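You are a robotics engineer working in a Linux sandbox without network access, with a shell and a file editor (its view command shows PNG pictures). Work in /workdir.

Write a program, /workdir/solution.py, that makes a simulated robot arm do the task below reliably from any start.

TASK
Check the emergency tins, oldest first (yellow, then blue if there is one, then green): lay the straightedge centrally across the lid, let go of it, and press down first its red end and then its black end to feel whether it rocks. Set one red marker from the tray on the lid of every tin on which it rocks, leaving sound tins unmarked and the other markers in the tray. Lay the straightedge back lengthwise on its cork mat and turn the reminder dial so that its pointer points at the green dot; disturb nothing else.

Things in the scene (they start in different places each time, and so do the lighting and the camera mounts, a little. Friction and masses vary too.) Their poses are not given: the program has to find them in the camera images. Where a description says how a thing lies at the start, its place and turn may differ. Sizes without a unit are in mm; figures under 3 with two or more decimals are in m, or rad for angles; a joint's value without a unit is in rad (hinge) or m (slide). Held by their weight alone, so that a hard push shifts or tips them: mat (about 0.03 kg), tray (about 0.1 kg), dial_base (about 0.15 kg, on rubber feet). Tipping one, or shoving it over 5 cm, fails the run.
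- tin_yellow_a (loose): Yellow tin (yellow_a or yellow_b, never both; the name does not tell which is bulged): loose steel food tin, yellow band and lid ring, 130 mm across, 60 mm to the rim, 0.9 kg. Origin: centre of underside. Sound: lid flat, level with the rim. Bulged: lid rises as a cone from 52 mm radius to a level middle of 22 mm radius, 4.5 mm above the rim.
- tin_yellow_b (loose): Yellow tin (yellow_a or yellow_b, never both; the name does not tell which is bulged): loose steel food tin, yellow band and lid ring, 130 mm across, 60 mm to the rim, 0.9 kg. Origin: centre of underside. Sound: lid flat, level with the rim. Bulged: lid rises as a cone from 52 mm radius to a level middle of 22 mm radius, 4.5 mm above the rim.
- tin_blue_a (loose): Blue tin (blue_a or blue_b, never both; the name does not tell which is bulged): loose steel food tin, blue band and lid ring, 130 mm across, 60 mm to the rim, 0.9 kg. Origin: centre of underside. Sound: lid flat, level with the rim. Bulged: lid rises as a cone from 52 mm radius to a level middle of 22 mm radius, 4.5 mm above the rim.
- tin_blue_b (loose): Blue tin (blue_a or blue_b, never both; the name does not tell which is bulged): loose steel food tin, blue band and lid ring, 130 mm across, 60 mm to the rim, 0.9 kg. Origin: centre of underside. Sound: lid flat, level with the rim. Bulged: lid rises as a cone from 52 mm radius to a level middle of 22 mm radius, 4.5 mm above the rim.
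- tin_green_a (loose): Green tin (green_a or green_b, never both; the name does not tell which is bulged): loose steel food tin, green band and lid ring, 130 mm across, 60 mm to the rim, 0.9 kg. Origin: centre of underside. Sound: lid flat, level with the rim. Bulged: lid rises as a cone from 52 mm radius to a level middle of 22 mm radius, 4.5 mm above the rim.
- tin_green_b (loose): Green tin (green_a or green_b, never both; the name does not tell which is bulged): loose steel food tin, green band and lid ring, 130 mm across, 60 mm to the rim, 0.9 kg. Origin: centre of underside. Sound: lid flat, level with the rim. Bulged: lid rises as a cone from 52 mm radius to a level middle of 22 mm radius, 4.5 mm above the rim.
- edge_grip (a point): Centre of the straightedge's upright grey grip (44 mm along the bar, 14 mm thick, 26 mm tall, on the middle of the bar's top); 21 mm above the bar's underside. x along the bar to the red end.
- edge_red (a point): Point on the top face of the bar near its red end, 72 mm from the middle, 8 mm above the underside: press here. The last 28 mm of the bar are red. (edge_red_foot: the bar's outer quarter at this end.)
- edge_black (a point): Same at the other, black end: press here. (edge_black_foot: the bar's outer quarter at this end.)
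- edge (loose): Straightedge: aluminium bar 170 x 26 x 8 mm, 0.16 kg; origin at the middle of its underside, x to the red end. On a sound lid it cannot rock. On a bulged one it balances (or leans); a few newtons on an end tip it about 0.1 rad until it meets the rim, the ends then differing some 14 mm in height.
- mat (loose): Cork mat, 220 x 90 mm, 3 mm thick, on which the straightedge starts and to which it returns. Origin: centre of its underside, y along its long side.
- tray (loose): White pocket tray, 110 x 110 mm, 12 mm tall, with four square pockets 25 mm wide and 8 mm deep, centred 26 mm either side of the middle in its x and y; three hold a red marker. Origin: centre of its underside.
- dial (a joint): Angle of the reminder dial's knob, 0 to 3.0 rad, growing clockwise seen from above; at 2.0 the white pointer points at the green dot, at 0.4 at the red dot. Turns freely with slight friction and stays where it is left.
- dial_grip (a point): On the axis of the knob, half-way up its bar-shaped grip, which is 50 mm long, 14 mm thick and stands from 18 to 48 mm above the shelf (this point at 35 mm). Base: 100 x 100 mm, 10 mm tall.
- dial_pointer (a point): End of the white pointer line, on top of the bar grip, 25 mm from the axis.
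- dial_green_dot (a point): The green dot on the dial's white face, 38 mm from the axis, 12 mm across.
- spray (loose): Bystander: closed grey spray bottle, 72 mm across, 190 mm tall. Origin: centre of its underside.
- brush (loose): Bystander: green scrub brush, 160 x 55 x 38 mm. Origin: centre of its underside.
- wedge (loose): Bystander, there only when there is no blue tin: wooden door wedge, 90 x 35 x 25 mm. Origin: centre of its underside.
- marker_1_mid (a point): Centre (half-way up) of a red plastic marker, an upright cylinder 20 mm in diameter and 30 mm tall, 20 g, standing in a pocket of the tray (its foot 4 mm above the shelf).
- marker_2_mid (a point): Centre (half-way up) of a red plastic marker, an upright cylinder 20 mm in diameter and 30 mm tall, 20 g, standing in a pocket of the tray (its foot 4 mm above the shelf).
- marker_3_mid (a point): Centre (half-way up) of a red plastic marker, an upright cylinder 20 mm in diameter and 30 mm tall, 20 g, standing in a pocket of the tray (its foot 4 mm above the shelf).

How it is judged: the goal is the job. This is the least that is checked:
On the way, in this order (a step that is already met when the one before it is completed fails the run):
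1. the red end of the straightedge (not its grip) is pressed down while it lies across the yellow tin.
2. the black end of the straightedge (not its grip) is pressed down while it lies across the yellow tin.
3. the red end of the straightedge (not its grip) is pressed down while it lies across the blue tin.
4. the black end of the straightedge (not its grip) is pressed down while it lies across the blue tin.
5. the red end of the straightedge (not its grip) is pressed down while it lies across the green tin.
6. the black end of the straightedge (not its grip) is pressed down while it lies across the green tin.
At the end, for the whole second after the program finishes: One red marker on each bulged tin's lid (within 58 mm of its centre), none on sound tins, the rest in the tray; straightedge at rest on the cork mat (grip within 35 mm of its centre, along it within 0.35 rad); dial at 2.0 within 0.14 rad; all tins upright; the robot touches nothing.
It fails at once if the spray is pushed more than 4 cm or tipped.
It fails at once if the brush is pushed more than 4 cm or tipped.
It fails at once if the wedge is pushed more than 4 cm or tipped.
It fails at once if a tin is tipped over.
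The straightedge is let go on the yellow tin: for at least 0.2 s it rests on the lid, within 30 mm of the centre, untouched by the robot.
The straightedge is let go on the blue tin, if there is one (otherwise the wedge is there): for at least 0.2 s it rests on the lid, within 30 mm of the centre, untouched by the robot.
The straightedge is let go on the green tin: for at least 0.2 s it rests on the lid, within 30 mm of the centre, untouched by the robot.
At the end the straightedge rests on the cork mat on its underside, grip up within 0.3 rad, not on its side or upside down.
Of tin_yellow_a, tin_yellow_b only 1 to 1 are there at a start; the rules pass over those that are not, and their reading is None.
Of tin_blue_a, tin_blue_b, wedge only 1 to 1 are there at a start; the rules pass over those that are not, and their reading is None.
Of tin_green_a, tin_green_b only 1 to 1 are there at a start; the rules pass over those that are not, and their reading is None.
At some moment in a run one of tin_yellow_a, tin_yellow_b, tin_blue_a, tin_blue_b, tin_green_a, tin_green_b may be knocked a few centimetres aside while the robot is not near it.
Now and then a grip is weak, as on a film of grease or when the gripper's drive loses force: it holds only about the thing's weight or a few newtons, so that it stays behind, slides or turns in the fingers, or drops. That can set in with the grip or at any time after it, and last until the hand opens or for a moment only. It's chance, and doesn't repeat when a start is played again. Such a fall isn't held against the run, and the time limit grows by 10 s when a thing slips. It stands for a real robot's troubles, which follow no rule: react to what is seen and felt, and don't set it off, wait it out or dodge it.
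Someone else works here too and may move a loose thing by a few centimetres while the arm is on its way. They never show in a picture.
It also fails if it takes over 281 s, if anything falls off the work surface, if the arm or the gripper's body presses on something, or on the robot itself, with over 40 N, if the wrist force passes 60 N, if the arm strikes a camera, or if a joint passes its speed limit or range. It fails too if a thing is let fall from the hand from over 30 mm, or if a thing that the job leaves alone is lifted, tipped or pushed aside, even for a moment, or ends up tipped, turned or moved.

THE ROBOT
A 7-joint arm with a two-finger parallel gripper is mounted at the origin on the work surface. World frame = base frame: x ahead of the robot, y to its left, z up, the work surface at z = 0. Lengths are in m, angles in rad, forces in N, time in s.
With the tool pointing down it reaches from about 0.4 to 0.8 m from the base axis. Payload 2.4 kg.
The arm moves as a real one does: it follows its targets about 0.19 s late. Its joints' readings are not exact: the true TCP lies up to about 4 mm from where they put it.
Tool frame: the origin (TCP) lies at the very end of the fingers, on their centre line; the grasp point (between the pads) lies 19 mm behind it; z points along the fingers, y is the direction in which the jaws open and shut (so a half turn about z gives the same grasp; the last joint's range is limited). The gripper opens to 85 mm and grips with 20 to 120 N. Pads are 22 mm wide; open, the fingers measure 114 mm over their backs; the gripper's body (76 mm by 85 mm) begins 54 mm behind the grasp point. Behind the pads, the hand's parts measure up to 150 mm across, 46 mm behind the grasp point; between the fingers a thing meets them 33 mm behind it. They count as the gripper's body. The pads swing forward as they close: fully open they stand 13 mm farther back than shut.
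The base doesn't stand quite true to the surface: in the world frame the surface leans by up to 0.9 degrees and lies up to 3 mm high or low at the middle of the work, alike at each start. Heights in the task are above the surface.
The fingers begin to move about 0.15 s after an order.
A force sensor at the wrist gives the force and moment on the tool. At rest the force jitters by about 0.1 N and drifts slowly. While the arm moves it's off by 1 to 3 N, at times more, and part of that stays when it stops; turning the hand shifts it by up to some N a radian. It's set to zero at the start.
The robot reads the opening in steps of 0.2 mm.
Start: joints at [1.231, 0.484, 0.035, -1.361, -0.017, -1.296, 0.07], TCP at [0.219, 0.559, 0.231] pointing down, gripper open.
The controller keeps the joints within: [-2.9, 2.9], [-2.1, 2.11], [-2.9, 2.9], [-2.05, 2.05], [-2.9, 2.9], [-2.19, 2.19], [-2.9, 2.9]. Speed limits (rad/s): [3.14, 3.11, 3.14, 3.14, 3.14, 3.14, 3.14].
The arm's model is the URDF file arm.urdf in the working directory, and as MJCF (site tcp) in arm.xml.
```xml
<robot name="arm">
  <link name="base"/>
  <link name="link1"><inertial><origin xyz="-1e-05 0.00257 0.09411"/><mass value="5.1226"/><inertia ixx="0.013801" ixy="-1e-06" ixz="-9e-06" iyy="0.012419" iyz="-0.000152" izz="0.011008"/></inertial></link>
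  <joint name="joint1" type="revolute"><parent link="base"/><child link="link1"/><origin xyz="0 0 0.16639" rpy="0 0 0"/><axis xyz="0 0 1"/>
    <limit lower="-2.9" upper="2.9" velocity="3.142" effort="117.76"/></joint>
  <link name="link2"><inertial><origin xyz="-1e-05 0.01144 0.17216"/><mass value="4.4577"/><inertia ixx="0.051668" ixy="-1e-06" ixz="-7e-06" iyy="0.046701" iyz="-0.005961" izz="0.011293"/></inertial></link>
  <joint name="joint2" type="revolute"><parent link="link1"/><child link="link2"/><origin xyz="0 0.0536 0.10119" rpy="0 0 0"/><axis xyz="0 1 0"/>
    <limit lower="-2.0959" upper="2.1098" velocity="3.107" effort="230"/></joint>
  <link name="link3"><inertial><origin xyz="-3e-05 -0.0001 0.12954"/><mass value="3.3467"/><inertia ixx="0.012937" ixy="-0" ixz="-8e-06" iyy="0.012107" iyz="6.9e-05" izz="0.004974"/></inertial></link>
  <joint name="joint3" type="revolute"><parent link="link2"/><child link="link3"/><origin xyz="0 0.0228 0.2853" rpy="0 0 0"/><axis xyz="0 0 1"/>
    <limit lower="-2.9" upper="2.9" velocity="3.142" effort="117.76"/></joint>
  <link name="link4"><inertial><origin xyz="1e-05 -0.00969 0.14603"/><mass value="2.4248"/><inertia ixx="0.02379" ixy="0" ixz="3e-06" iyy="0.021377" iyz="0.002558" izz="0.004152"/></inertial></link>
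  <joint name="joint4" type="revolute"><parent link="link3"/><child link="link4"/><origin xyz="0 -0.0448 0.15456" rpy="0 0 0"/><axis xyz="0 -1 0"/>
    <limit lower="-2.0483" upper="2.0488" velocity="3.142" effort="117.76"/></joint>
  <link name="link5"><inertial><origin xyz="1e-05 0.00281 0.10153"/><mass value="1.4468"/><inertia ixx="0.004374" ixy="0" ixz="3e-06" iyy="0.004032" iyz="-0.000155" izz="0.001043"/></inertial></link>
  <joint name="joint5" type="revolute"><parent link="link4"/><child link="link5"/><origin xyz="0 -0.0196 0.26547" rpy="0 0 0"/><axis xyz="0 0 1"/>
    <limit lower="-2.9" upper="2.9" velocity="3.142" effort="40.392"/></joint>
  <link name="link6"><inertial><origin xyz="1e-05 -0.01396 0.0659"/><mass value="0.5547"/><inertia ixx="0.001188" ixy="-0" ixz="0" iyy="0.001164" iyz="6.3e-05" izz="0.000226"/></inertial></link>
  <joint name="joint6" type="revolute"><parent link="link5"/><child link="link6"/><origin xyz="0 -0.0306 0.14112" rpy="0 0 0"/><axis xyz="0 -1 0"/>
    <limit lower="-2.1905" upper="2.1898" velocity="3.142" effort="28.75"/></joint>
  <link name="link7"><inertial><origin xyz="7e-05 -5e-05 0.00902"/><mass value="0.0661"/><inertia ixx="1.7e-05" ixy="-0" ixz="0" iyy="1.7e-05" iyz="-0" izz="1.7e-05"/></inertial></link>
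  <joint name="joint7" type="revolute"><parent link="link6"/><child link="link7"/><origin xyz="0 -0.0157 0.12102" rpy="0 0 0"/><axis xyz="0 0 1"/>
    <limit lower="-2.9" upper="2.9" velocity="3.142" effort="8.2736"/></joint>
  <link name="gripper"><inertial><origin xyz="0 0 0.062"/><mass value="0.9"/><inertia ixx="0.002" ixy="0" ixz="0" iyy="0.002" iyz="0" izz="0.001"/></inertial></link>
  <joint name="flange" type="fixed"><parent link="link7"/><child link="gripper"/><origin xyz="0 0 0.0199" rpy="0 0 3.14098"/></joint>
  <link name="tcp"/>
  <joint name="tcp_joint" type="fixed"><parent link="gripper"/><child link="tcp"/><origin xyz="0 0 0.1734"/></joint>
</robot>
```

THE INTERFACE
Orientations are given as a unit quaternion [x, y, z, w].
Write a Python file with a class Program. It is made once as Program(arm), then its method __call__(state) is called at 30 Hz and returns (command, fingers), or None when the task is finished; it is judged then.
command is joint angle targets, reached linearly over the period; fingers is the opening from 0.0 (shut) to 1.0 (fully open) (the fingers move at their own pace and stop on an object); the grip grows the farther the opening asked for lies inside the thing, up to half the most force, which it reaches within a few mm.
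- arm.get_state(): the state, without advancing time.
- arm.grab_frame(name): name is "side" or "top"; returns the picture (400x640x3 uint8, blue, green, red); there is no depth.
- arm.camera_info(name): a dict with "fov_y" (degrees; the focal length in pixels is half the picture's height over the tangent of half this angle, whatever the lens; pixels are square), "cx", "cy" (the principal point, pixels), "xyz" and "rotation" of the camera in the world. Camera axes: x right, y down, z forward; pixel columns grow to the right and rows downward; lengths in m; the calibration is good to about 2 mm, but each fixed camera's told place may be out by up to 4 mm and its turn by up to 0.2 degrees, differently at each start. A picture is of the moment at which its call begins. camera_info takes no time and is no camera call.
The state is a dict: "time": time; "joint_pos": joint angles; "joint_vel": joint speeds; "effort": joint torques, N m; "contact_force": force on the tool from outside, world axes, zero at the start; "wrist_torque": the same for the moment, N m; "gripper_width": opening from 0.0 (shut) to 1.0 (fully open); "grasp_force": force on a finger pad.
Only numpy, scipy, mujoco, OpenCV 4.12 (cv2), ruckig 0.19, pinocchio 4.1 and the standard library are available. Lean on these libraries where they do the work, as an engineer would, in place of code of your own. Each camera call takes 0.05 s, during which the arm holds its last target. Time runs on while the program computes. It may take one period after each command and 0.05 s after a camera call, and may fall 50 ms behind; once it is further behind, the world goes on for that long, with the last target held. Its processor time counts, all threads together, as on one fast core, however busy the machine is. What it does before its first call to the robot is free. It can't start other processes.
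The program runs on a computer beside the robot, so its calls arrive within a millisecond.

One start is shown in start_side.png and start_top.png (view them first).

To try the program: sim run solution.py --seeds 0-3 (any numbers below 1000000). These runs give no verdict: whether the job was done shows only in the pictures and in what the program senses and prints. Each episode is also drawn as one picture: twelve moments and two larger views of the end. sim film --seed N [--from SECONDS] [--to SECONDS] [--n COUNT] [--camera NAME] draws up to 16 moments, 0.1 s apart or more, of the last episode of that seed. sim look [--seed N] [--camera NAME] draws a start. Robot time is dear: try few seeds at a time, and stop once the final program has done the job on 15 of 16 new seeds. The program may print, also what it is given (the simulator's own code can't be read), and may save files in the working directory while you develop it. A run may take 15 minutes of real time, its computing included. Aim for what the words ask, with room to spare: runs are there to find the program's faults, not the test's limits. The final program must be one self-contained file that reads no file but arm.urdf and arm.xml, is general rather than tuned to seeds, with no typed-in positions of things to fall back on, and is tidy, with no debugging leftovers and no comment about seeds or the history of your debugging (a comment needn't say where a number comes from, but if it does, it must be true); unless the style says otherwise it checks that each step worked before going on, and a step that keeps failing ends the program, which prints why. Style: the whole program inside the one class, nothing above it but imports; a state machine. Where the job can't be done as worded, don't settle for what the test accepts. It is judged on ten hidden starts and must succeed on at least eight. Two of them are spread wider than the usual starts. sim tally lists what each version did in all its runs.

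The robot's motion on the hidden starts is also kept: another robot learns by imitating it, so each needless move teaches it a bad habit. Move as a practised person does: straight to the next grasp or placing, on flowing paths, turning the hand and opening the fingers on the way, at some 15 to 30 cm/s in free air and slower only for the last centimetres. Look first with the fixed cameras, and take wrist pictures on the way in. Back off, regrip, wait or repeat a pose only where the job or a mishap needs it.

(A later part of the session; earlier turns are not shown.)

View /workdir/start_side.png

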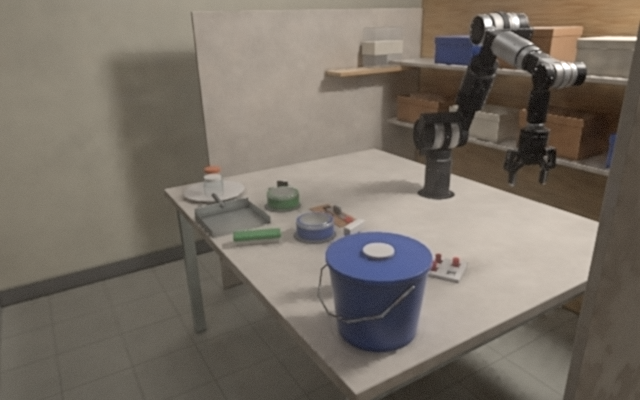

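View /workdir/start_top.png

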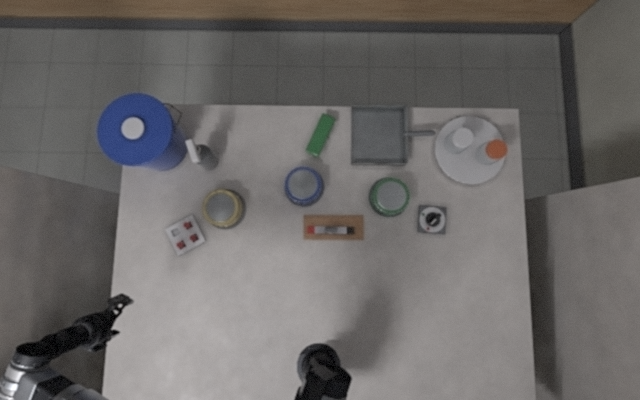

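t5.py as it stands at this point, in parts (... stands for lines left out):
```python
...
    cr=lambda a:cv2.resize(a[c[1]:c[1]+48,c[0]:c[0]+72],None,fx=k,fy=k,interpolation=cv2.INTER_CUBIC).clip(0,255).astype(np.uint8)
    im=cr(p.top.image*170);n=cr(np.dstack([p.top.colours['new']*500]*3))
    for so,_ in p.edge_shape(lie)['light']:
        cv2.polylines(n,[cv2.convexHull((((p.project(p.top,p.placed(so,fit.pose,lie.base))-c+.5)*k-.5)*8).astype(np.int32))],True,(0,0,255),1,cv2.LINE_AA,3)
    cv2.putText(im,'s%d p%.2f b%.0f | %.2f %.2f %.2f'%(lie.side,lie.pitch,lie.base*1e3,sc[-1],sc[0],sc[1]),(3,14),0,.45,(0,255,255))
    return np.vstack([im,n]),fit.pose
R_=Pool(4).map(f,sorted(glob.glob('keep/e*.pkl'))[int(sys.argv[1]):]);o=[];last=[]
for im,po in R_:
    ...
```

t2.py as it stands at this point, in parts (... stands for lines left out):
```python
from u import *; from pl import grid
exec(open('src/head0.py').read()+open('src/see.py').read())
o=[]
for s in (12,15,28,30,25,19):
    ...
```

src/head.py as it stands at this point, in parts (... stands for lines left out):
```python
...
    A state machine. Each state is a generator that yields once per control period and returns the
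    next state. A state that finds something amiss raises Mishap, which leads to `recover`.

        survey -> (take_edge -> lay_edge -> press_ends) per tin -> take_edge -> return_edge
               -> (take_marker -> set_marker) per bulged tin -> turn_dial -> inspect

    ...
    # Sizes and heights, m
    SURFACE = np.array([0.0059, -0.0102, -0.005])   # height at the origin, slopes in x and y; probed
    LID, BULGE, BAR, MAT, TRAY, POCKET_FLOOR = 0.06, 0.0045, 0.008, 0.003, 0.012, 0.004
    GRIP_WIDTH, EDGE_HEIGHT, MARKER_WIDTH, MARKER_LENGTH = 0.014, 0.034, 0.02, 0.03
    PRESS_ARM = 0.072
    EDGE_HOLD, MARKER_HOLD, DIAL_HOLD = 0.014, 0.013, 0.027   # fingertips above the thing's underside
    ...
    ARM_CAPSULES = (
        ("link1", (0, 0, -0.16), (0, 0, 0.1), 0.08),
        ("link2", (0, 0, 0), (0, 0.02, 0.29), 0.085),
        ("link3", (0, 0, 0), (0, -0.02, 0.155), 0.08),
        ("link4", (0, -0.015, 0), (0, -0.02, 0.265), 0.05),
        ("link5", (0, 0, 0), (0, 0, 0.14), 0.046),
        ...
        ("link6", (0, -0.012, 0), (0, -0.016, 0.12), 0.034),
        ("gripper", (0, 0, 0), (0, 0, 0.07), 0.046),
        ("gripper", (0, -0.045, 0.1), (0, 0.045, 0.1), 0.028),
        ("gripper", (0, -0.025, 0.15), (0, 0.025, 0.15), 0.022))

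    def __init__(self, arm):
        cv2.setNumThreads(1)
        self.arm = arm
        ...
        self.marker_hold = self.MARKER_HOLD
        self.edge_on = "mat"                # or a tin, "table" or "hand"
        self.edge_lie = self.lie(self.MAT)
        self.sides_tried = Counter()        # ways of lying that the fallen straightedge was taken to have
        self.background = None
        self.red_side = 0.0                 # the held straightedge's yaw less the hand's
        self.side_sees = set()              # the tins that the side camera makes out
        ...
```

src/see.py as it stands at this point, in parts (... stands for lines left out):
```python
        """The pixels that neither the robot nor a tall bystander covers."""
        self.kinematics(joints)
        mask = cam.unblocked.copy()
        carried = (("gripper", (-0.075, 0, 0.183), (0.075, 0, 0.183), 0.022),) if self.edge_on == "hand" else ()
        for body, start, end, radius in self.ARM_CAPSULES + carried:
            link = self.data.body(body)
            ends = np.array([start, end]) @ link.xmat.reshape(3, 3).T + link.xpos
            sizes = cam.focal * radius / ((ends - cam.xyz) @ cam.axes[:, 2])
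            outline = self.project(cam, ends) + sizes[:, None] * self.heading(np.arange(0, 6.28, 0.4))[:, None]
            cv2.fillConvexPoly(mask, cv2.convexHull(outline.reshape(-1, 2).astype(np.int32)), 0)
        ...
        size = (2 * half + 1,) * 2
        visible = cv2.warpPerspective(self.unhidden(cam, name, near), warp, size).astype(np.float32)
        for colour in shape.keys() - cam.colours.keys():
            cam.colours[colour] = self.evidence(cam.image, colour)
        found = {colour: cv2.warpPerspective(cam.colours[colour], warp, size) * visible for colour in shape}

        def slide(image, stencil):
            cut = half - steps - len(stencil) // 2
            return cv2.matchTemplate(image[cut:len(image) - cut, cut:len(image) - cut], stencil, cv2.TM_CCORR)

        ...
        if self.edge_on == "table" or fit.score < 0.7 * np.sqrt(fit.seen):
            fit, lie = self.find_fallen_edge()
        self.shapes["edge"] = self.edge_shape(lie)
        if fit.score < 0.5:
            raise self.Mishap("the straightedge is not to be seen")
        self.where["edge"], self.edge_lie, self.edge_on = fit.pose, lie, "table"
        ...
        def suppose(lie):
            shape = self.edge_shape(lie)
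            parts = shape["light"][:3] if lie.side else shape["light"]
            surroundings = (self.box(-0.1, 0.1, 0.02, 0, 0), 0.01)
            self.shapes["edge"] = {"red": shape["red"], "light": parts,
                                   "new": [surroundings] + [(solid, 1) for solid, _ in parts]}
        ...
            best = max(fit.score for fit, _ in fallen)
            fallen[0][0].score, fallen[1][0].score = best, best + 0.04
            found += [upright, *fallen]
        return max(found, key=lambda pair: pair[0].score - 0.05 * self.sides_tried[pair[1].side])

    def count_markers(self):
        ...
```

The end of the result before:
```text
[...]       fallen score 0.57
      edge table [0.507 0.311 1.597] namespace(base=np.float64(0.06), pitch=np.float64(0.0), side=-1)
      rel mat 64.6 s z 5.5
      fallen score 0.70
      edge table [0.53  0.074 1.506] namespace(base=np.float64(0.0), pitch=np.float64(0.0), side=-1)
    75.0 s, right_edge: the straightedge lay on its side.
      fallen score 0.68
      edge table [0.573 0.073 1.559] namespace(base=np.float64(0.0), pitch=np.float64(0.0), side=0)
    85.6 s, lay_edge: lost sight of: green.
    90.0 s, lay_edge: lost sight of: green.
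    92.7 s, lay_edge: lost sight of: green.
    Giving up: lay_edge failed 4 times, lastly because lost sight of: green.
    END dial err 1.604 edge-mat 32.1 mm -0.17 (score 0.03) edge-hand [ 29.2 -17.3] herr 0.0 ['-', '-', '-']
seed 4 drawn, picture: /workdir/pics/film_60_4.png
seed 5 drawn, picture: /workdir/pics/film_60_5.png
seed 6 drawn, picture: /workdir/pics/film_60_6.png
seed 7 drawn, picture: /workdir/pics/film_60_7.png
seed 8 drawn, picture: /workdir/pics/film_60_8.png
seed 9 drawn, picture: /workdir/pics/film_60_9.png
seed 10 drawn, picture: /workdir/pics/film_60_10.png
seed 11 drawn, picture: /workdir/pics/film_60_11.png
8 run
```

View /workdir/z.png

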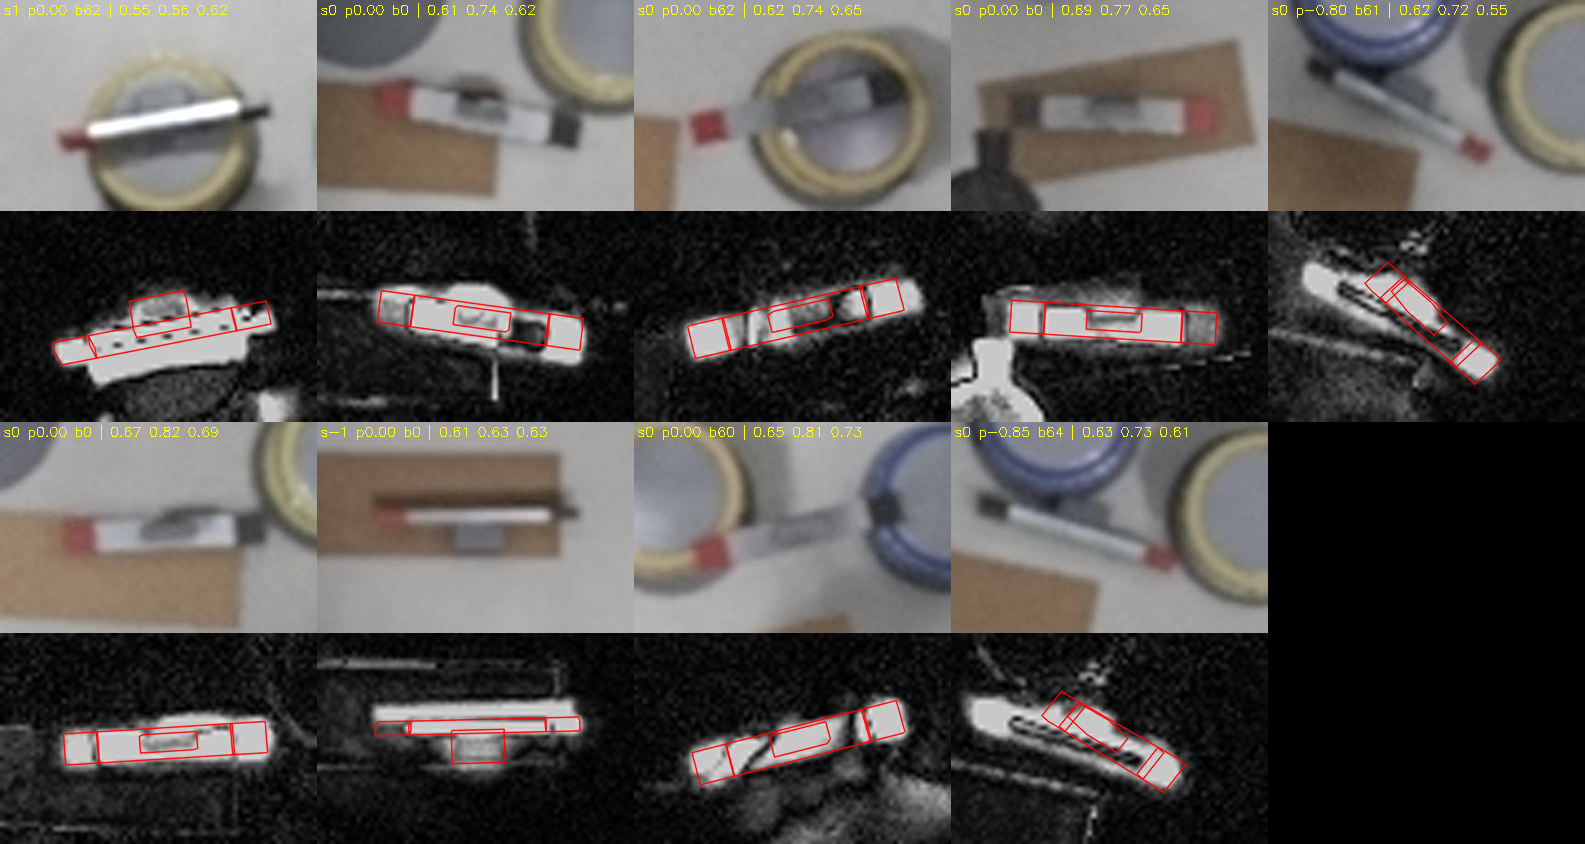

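```bash
cd /workdir; sed -i 's/return np.vstack(\[im,n\]),fit.pose/return im,fit.pose/; s/cv2.polylines(n,/cv2.polylines(im if len(sys.argv)>2 else n,/' t5.py
python - <<'E'
from ed import *
rep('t5.py',"    cv2.putText(im,'s%d","""    rc=p.project(p.top,p.placed(p.edge_shape(lie)['red'][0][0],fit.pose,lie.base).mean(0)).round().astype(int)
    cv2.putText(im,'%s flux %.1f'%(fn[-9:-4],p.top.colours['red'][rc[1]-8:rc[1]+9,rc[0]-8:rc[0]+9].sum()),(3,205),0,.45,(0,255,255))
    cv2.putText(im,'s%d""")
E
python t5.py 33; python fr.py 11 85 99 z2.png
```

View /workdir/z.png

View /workdir/z2.png

```text
44 42
```

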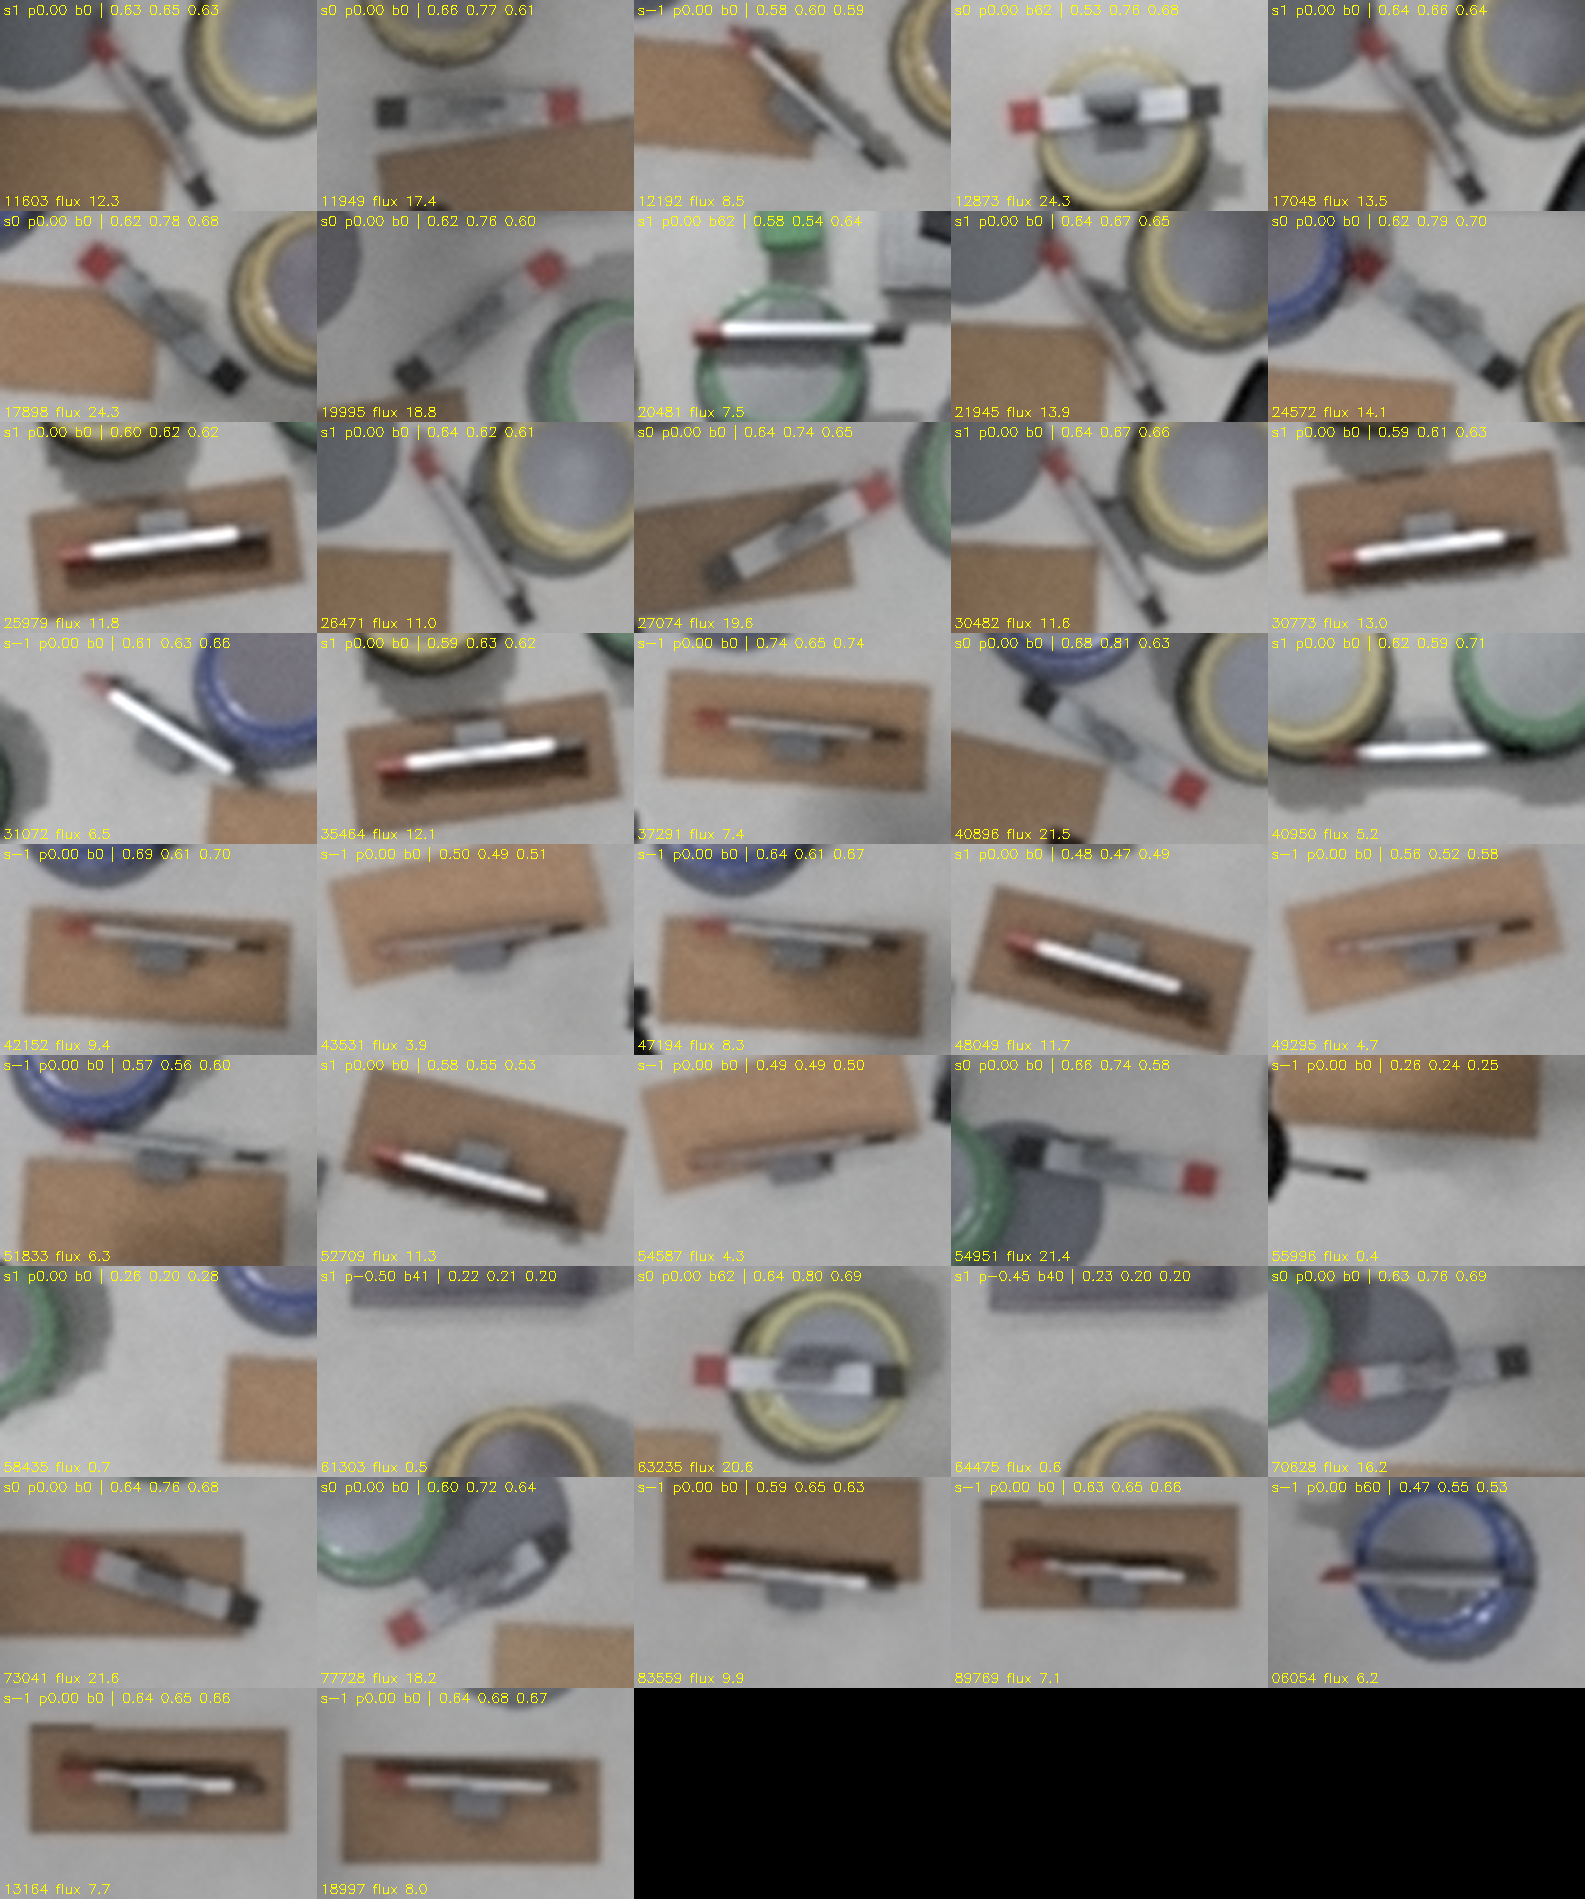

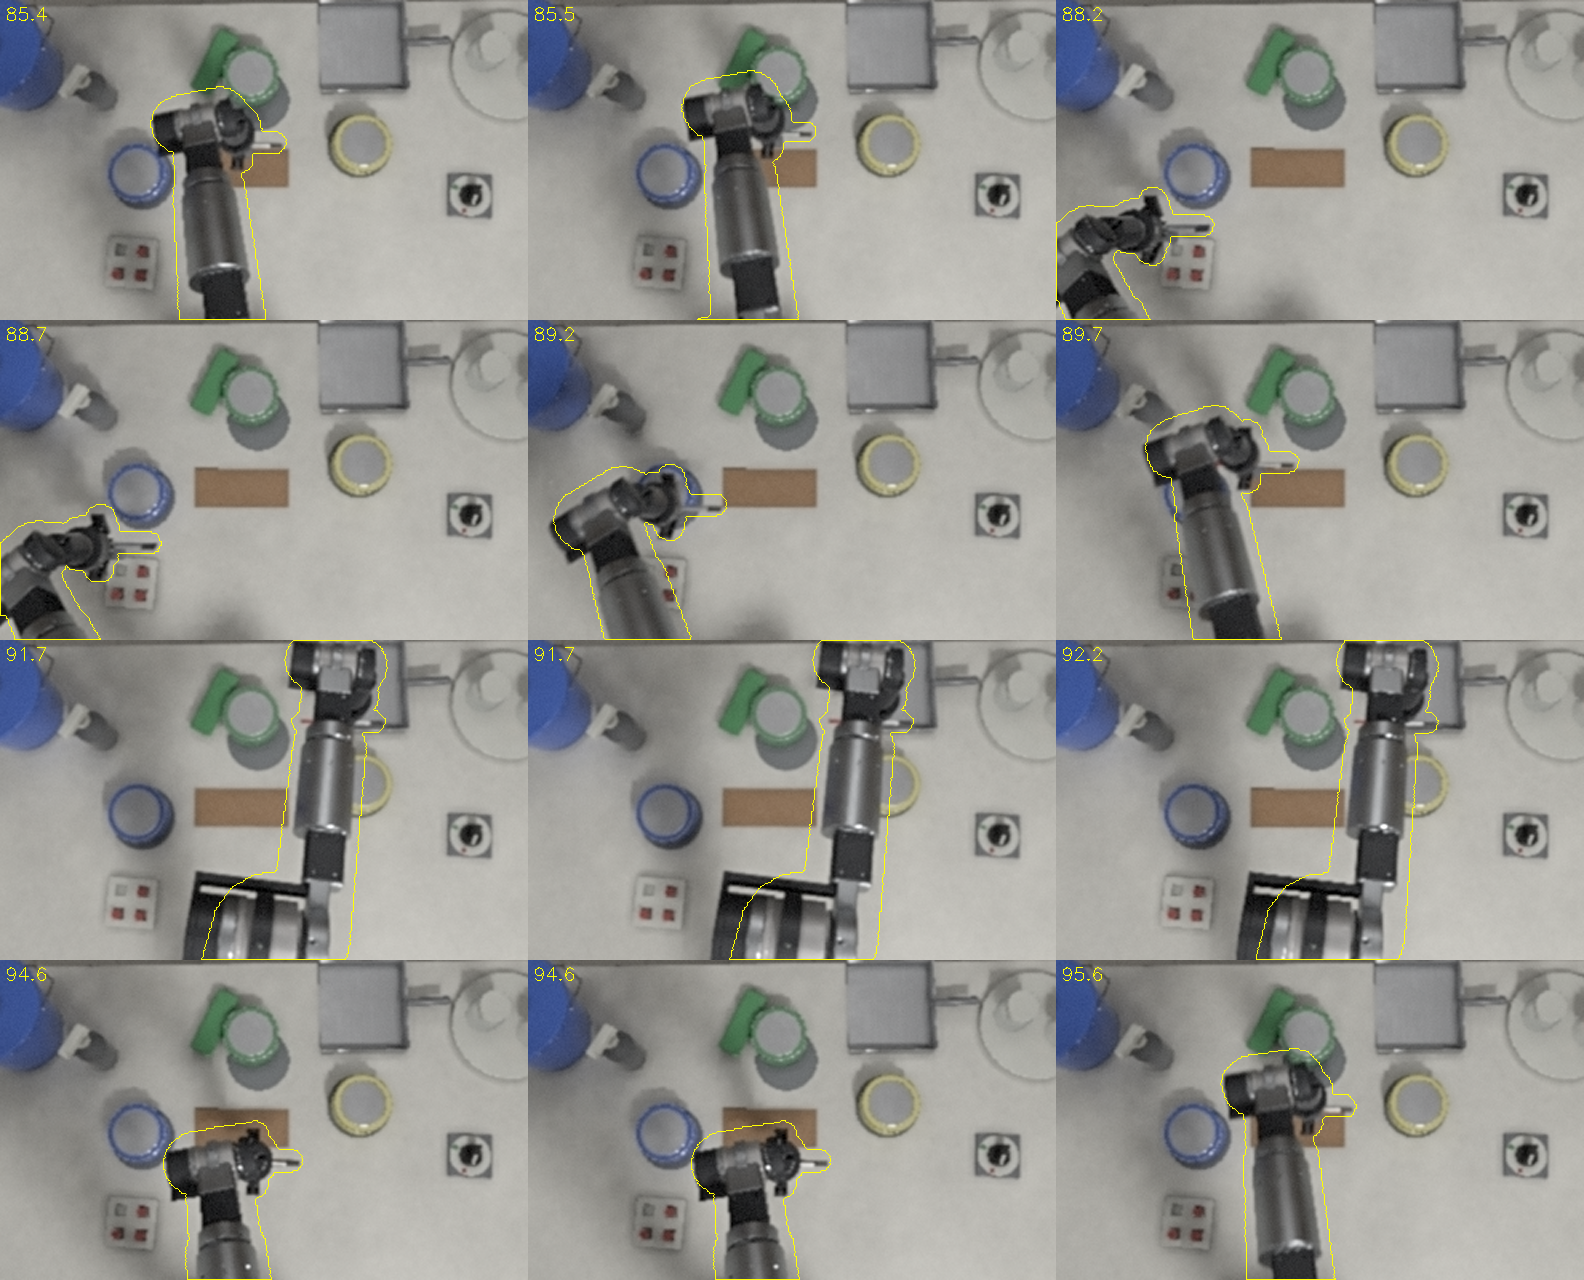

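```bash
cd /workdir; for s in 4 5 6 7 8 9 10 11; do cp logs/s$s.pkl logs/s20$s.pkl; done; python - <<'E'
from ed import *
H,S,P='src/head.py','src/states.py','src/see.py'
rep(H,'''        self.sides_tried = Counter()        # ways of lying that the fallen straightedge was taken to have
''','')
rep(H,'EDGE_HEIGHT, MARKER_WIDTH, MARKER_LENGTH = 0.014, 0.034','GRIP_LENGTH, MARKER_WIDTH, MARKER_LENGTH = 0.014, 0.044')
rep(H,'    TURNS =','    RIGHTING_PITCH = 1.2\n    TURNS =')
rep(H,'("link3", (0, 0, 0), (0, -0.02, 0.155), 0.08)','("link3", (0, 0.01, 0), (0, 0, 0.155), 0.08)')
rep(P,'0.05 * self.sides_tried[pair[1].side]','0.12 * abs(pair[1].pitch)')
rep(P,'self.box(-0.1, 0.1, 0.02, 0, 0)','self.box(-0.115, 0.115, 0.02, 0, 0)')
rep(P,'if fit.score < 0.5:','if fit.score < 0.42:')
rep(P,'''            cam.colours[colour] = self.evidence(cam.image, colour)
''','''            cam.colours[colour] = self.evidence(cam.image, colour)
            if colour == "green" and cam is self.top:       # keep the thin ring, lose the broad brush
                cam.colours[colour] = cv2.morphologyEx(np.minimum(cam.colours[colour], 0.16), cv2.MORPH_TOPHAT,
                                                       cv2.getStructuringElement(cv2.MORPH_ELLIPSE, (13, 13)))
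''')
rep(S,'if self.edge_lie.side and self.has_room_to_roll():','if self.edge_lie.side:')
rep(S,' and not self.edge_lie.side else',' else')
setdef(S,'has_room_to_roll','''
    def righting_pose(self):
        """The nearest pose on free table in which the hand can lie almost flat, pitched to either side."""
        obstacles = self.tin_discs() + self.low_discs()
        landing = np.array([(0.02, across, 0.035) for across in (-0.06, 0, 0.06)])
        pitch = self.RIGHTING_PITCH * self.edge_lie.side * -np.sin(self.red_side)

        def cost(pose):
            self.kinematics(self.solve(pose, rounds=12))
            balls = np.array([(*end, radius) for ends, radius in self.capsules() for end in np.linspace(*ends, 3)])
            low = balls[balls[:, 2] - balls[:, 3] < self.LID + 0.015]
            gaps = (self.gap(low[:, [0, 1, 3]], np.zeros(3), obstacles), self.gap(landing, pose[[0, 1, 3]], obstacles),
                    self.gap(balls[:, [0, 1, 3]], np.zeros(3), self.spray_discs()) - 0.08)
            strained = np.any(np.abs(self.data.qpos) > self.model.jnt_range[:, 1] - 0.05)
            return (self.apart(pose, self.goal) + 0.05 * abs(pose[3] - self.goal[3])
                    + 100 * max(0, 0.012 - min(gaps)) + 100 * strained)

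        return min((np.r_[reach * self.heading(bearing), 0.025, bearing + turn, pitch] for reach, bearing, turn in
                    itertools.product((0.44, 0.5), np.linspace(-1.2, 1.2, 17), (-np.pi / 2, np.pi / 2))), key=cost)
''')
rep(P,'''        carried = (("gripper", (-0.075, 0, 0.183), (0.075, 0, 0.183), 0.022),) if self.edge_on == "hand" else ()
        for body, start, end, radius in self.ARM_CAPSULES + carried:
            link = self.data.body(body)
            ends = np.array([start, end]) @ link.xmat.reshape(3, 3).T + link.xpos
''','''        for ends, radius in self.capsules(self.edge_on == "hand"):
''')
rep(S,'''    def solve(''','''    def capsules(self, with_edge=False):
        """The robot's outline as (two ends, radius), for the joint angles last given to `kinematics`."""
        for body, start, end, radius in self.ARM_CAPSULES + (self.EDGE_CAPSULE,) * with_edge:
            link = self.data.body(body)
            yield np.array([start, end]) @ link.xmat.reshape(3, 3).T + link.xpos, radius

    def solve(''')
rep(H,'''0.15), 0.022))
''','''0.15), 0.022))
    EDGE_CAPSULE = ("gripper", (-0.075, 0, 0.183), (0.075, 0, 0.183), 0.022)
''')
setdef(S,'take_edge','''
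    def take_edge(self):
        """Take the straightedge by its grip, with the hand pitched to suit if it lies aslant."""
        lie, fallen = self.edge_lie, self.edge_on == "table"

        def aim():
            edge = self.where["edge"]
            grip = edge[:2] + self.EDGE_HOLD * np.sin(lie.pitch) * self.heading(edge[2])
            return [*grip, self.nearest_yaw(edge, edge[2])]

        over_it = self.apart(self.goal, self.where["edge"]) < self.PRESS_ARM + 0.01
        yield from self.travel(aim, None if over_it or fallen else "edge", self.GRIP_WIDTH + 0.024,
                               lie.pitch * np.cos(self.where["edge"][2] - aim()[2]))
        yield from self.lower(lie.base + self.EDGE_HOLD * np.cos(lie.pitch), wary=fallen)
        yield from self.grip_edge(self.GRIP_WIDTH)
        if abs(lie.pitch) > 0.01:
            yield from self.move(height=self.CRUISE, pitch=0.0, overlap=0.3)
        return self.carrying_job()
''')
setdef(S,'right_edge','''
    def right_edge(self):
        """Take the straightedge, fallen on its side, by the ends of its grip, and tip it onto its underside."""
        edge, lie = self.where["edge"], self.edge_lie
        to_bar = edge[2] + lie.side * np.pi / 2
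        grip = edge[:2] - 0.012 * self.heading(to_bar)
        if not self.held_width:
            yield from self.travel(lambda: [*grip, self.nearest_yaw(grip, to_bar)], opening=self.GRIP_LENGTH + 0.022)
            yield from self.lower(lie.base + 0.002, wary=True)
            yield from self.grip_edge(self.GRIP_LENGTH)
        pose = self.righting_pose()
        yield from self.travel(lambda: pose[[0, 1, 3]])
        yield from self.move(pitch=pose[4], overlap=0.3)
        yield from self.lower(pose[2] - 0.008, wary=True)
        self.where["edge"] = np.r_[pose[:2], pose[3] + self.red_side]
        self.edge_on = "table"
        yield from self.release()
        return self.retry("right_edge", "the straightedge lay on its side", self.recover)
''')
rep(S,'''            return self.set_marker
        return self.lay_edge''','''            return self.set_marker
        if self.edge_lie.side:
            return self.right_edge
        return self.lay_edge''')
rep(S,'''    def release(self)''','''    def grip_edge(self, width):
        yield from self.grip(width)
        self.edge_on, self.red_side = "hand", self.where["edge"][2] - self.goal[3]

    def release(self)''')
setdef(S,'return_edge','''
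    def return_edge(self):
        """Lay the straightedge lengthwise on the mat, off its middle only if a tin crowds it."""
        def aim():
            mat = self.where["mat"]
            yaw = self.nearest_yaw(mat, mat[2])
            places = mat[:2] + np.vstack([[0, 0], 0.015 * self.heading(yaw + np.arange(4) * np.pi / 2)])
            return self.roomiest([(*place, yaw) for place in places], yaw,
                                 (np.vstack([self.FINGERS, self.BAR_ENDS]), self.tin_discs(), 0.005))

        height = self.MAT + self.EDGE_HOLD
        yield from self.travel(aim, "mat")
        yield from self.set_down("mat", height, height)
        yield from self.release_edge("mat")
        return self.next_job() or self.inspect
''')
rep(S,'def grip(self, width, widest=0.0):\n        """Close on a thing of the given width, or of up to the widest."""','def grip(self, width, tolerance=0.004):\n        """Close on a thing of the given width. The pads give, so the opening then reads some 2 mm less."""')
rep(S,'width - 0.012\n','width - tolerance - 0.008\n')
rep(S,'not width - 0.006 < self.width() < max(width, widest) + 0.003','abs(self.width() + 0.002 - width) > tolerance')
rep(S,'self.grip(self.MARKER_WIDTH, self.MARKER_LENGTH + 0.003)','self.grip((self.MARKER_WIDTH + self.MARKER_LENGTH) / 2, tolerance=0.01)')
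rep(S,'self.opening + 0.004','self.opening + 0.003')
rep(S,'''        yield from self.step_aside(self.tcp.copy(), 0.12)''','''        place = self.tcp.copy()
        yield from self.pause(0.15)
        yield from self.step_aside(place, 0.12)''')
rep(S,'''        yield from self.move(best[1], pitch=0.0)''','''        yield from self.move(pitch=0.0, overlap=0.5)
        yield from self.move(best[1])''')
rep(S,'''        height, best = self.CRUISE + 0.04, (np.inf, self.goal[:2])
''','''        height, best = self.CRUISE + 0.04, (np.inf, self.goal[:2])
''')
rep(S,'rounds=4','rounds=6')
E
sh build.sh; python t5.py 0; cat > t6.py <<'E'
from u import *; from solution import Program
info,L,FR=runlog(2011)
for n,st,f,w,eo in FR[-14::2]+FR[:1]:
    if n!='top': continue
    p=Program(Fake({'info':info,'st':st,'top':[f]}));p.edge_on=eo;p.snap(p.top);r=p.search(p.top,'green',FR[-1][3]['green'],.11);print(r.pose,r.score/np.sqrt(r.seen),r.seen)
E
python t6.py; python tr.py 6 47 62
```

View /workdir/z.png

View /workdir/z2.png

```text
77 50
[0.75  0.051 0.   ] 0.7282705 0.99999994
[0.75  0.052 0.   ] 0.73405373 0.99999994
[0.75  0.052 0.   ] 0.72889787 0.95839405
[0.75  0.051 0.   ] 0.7291022 0.99999994
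[0.75  0.051 0.   ] 0.629782 0.4736611
[0.75  0.052 0.   ] 0.73462236 0.99999994
[0.751 0.052 0.   ] 0.6408997 0.7722899
[0.701 0.04  0.   ] 0.8945134 0.99999994
```

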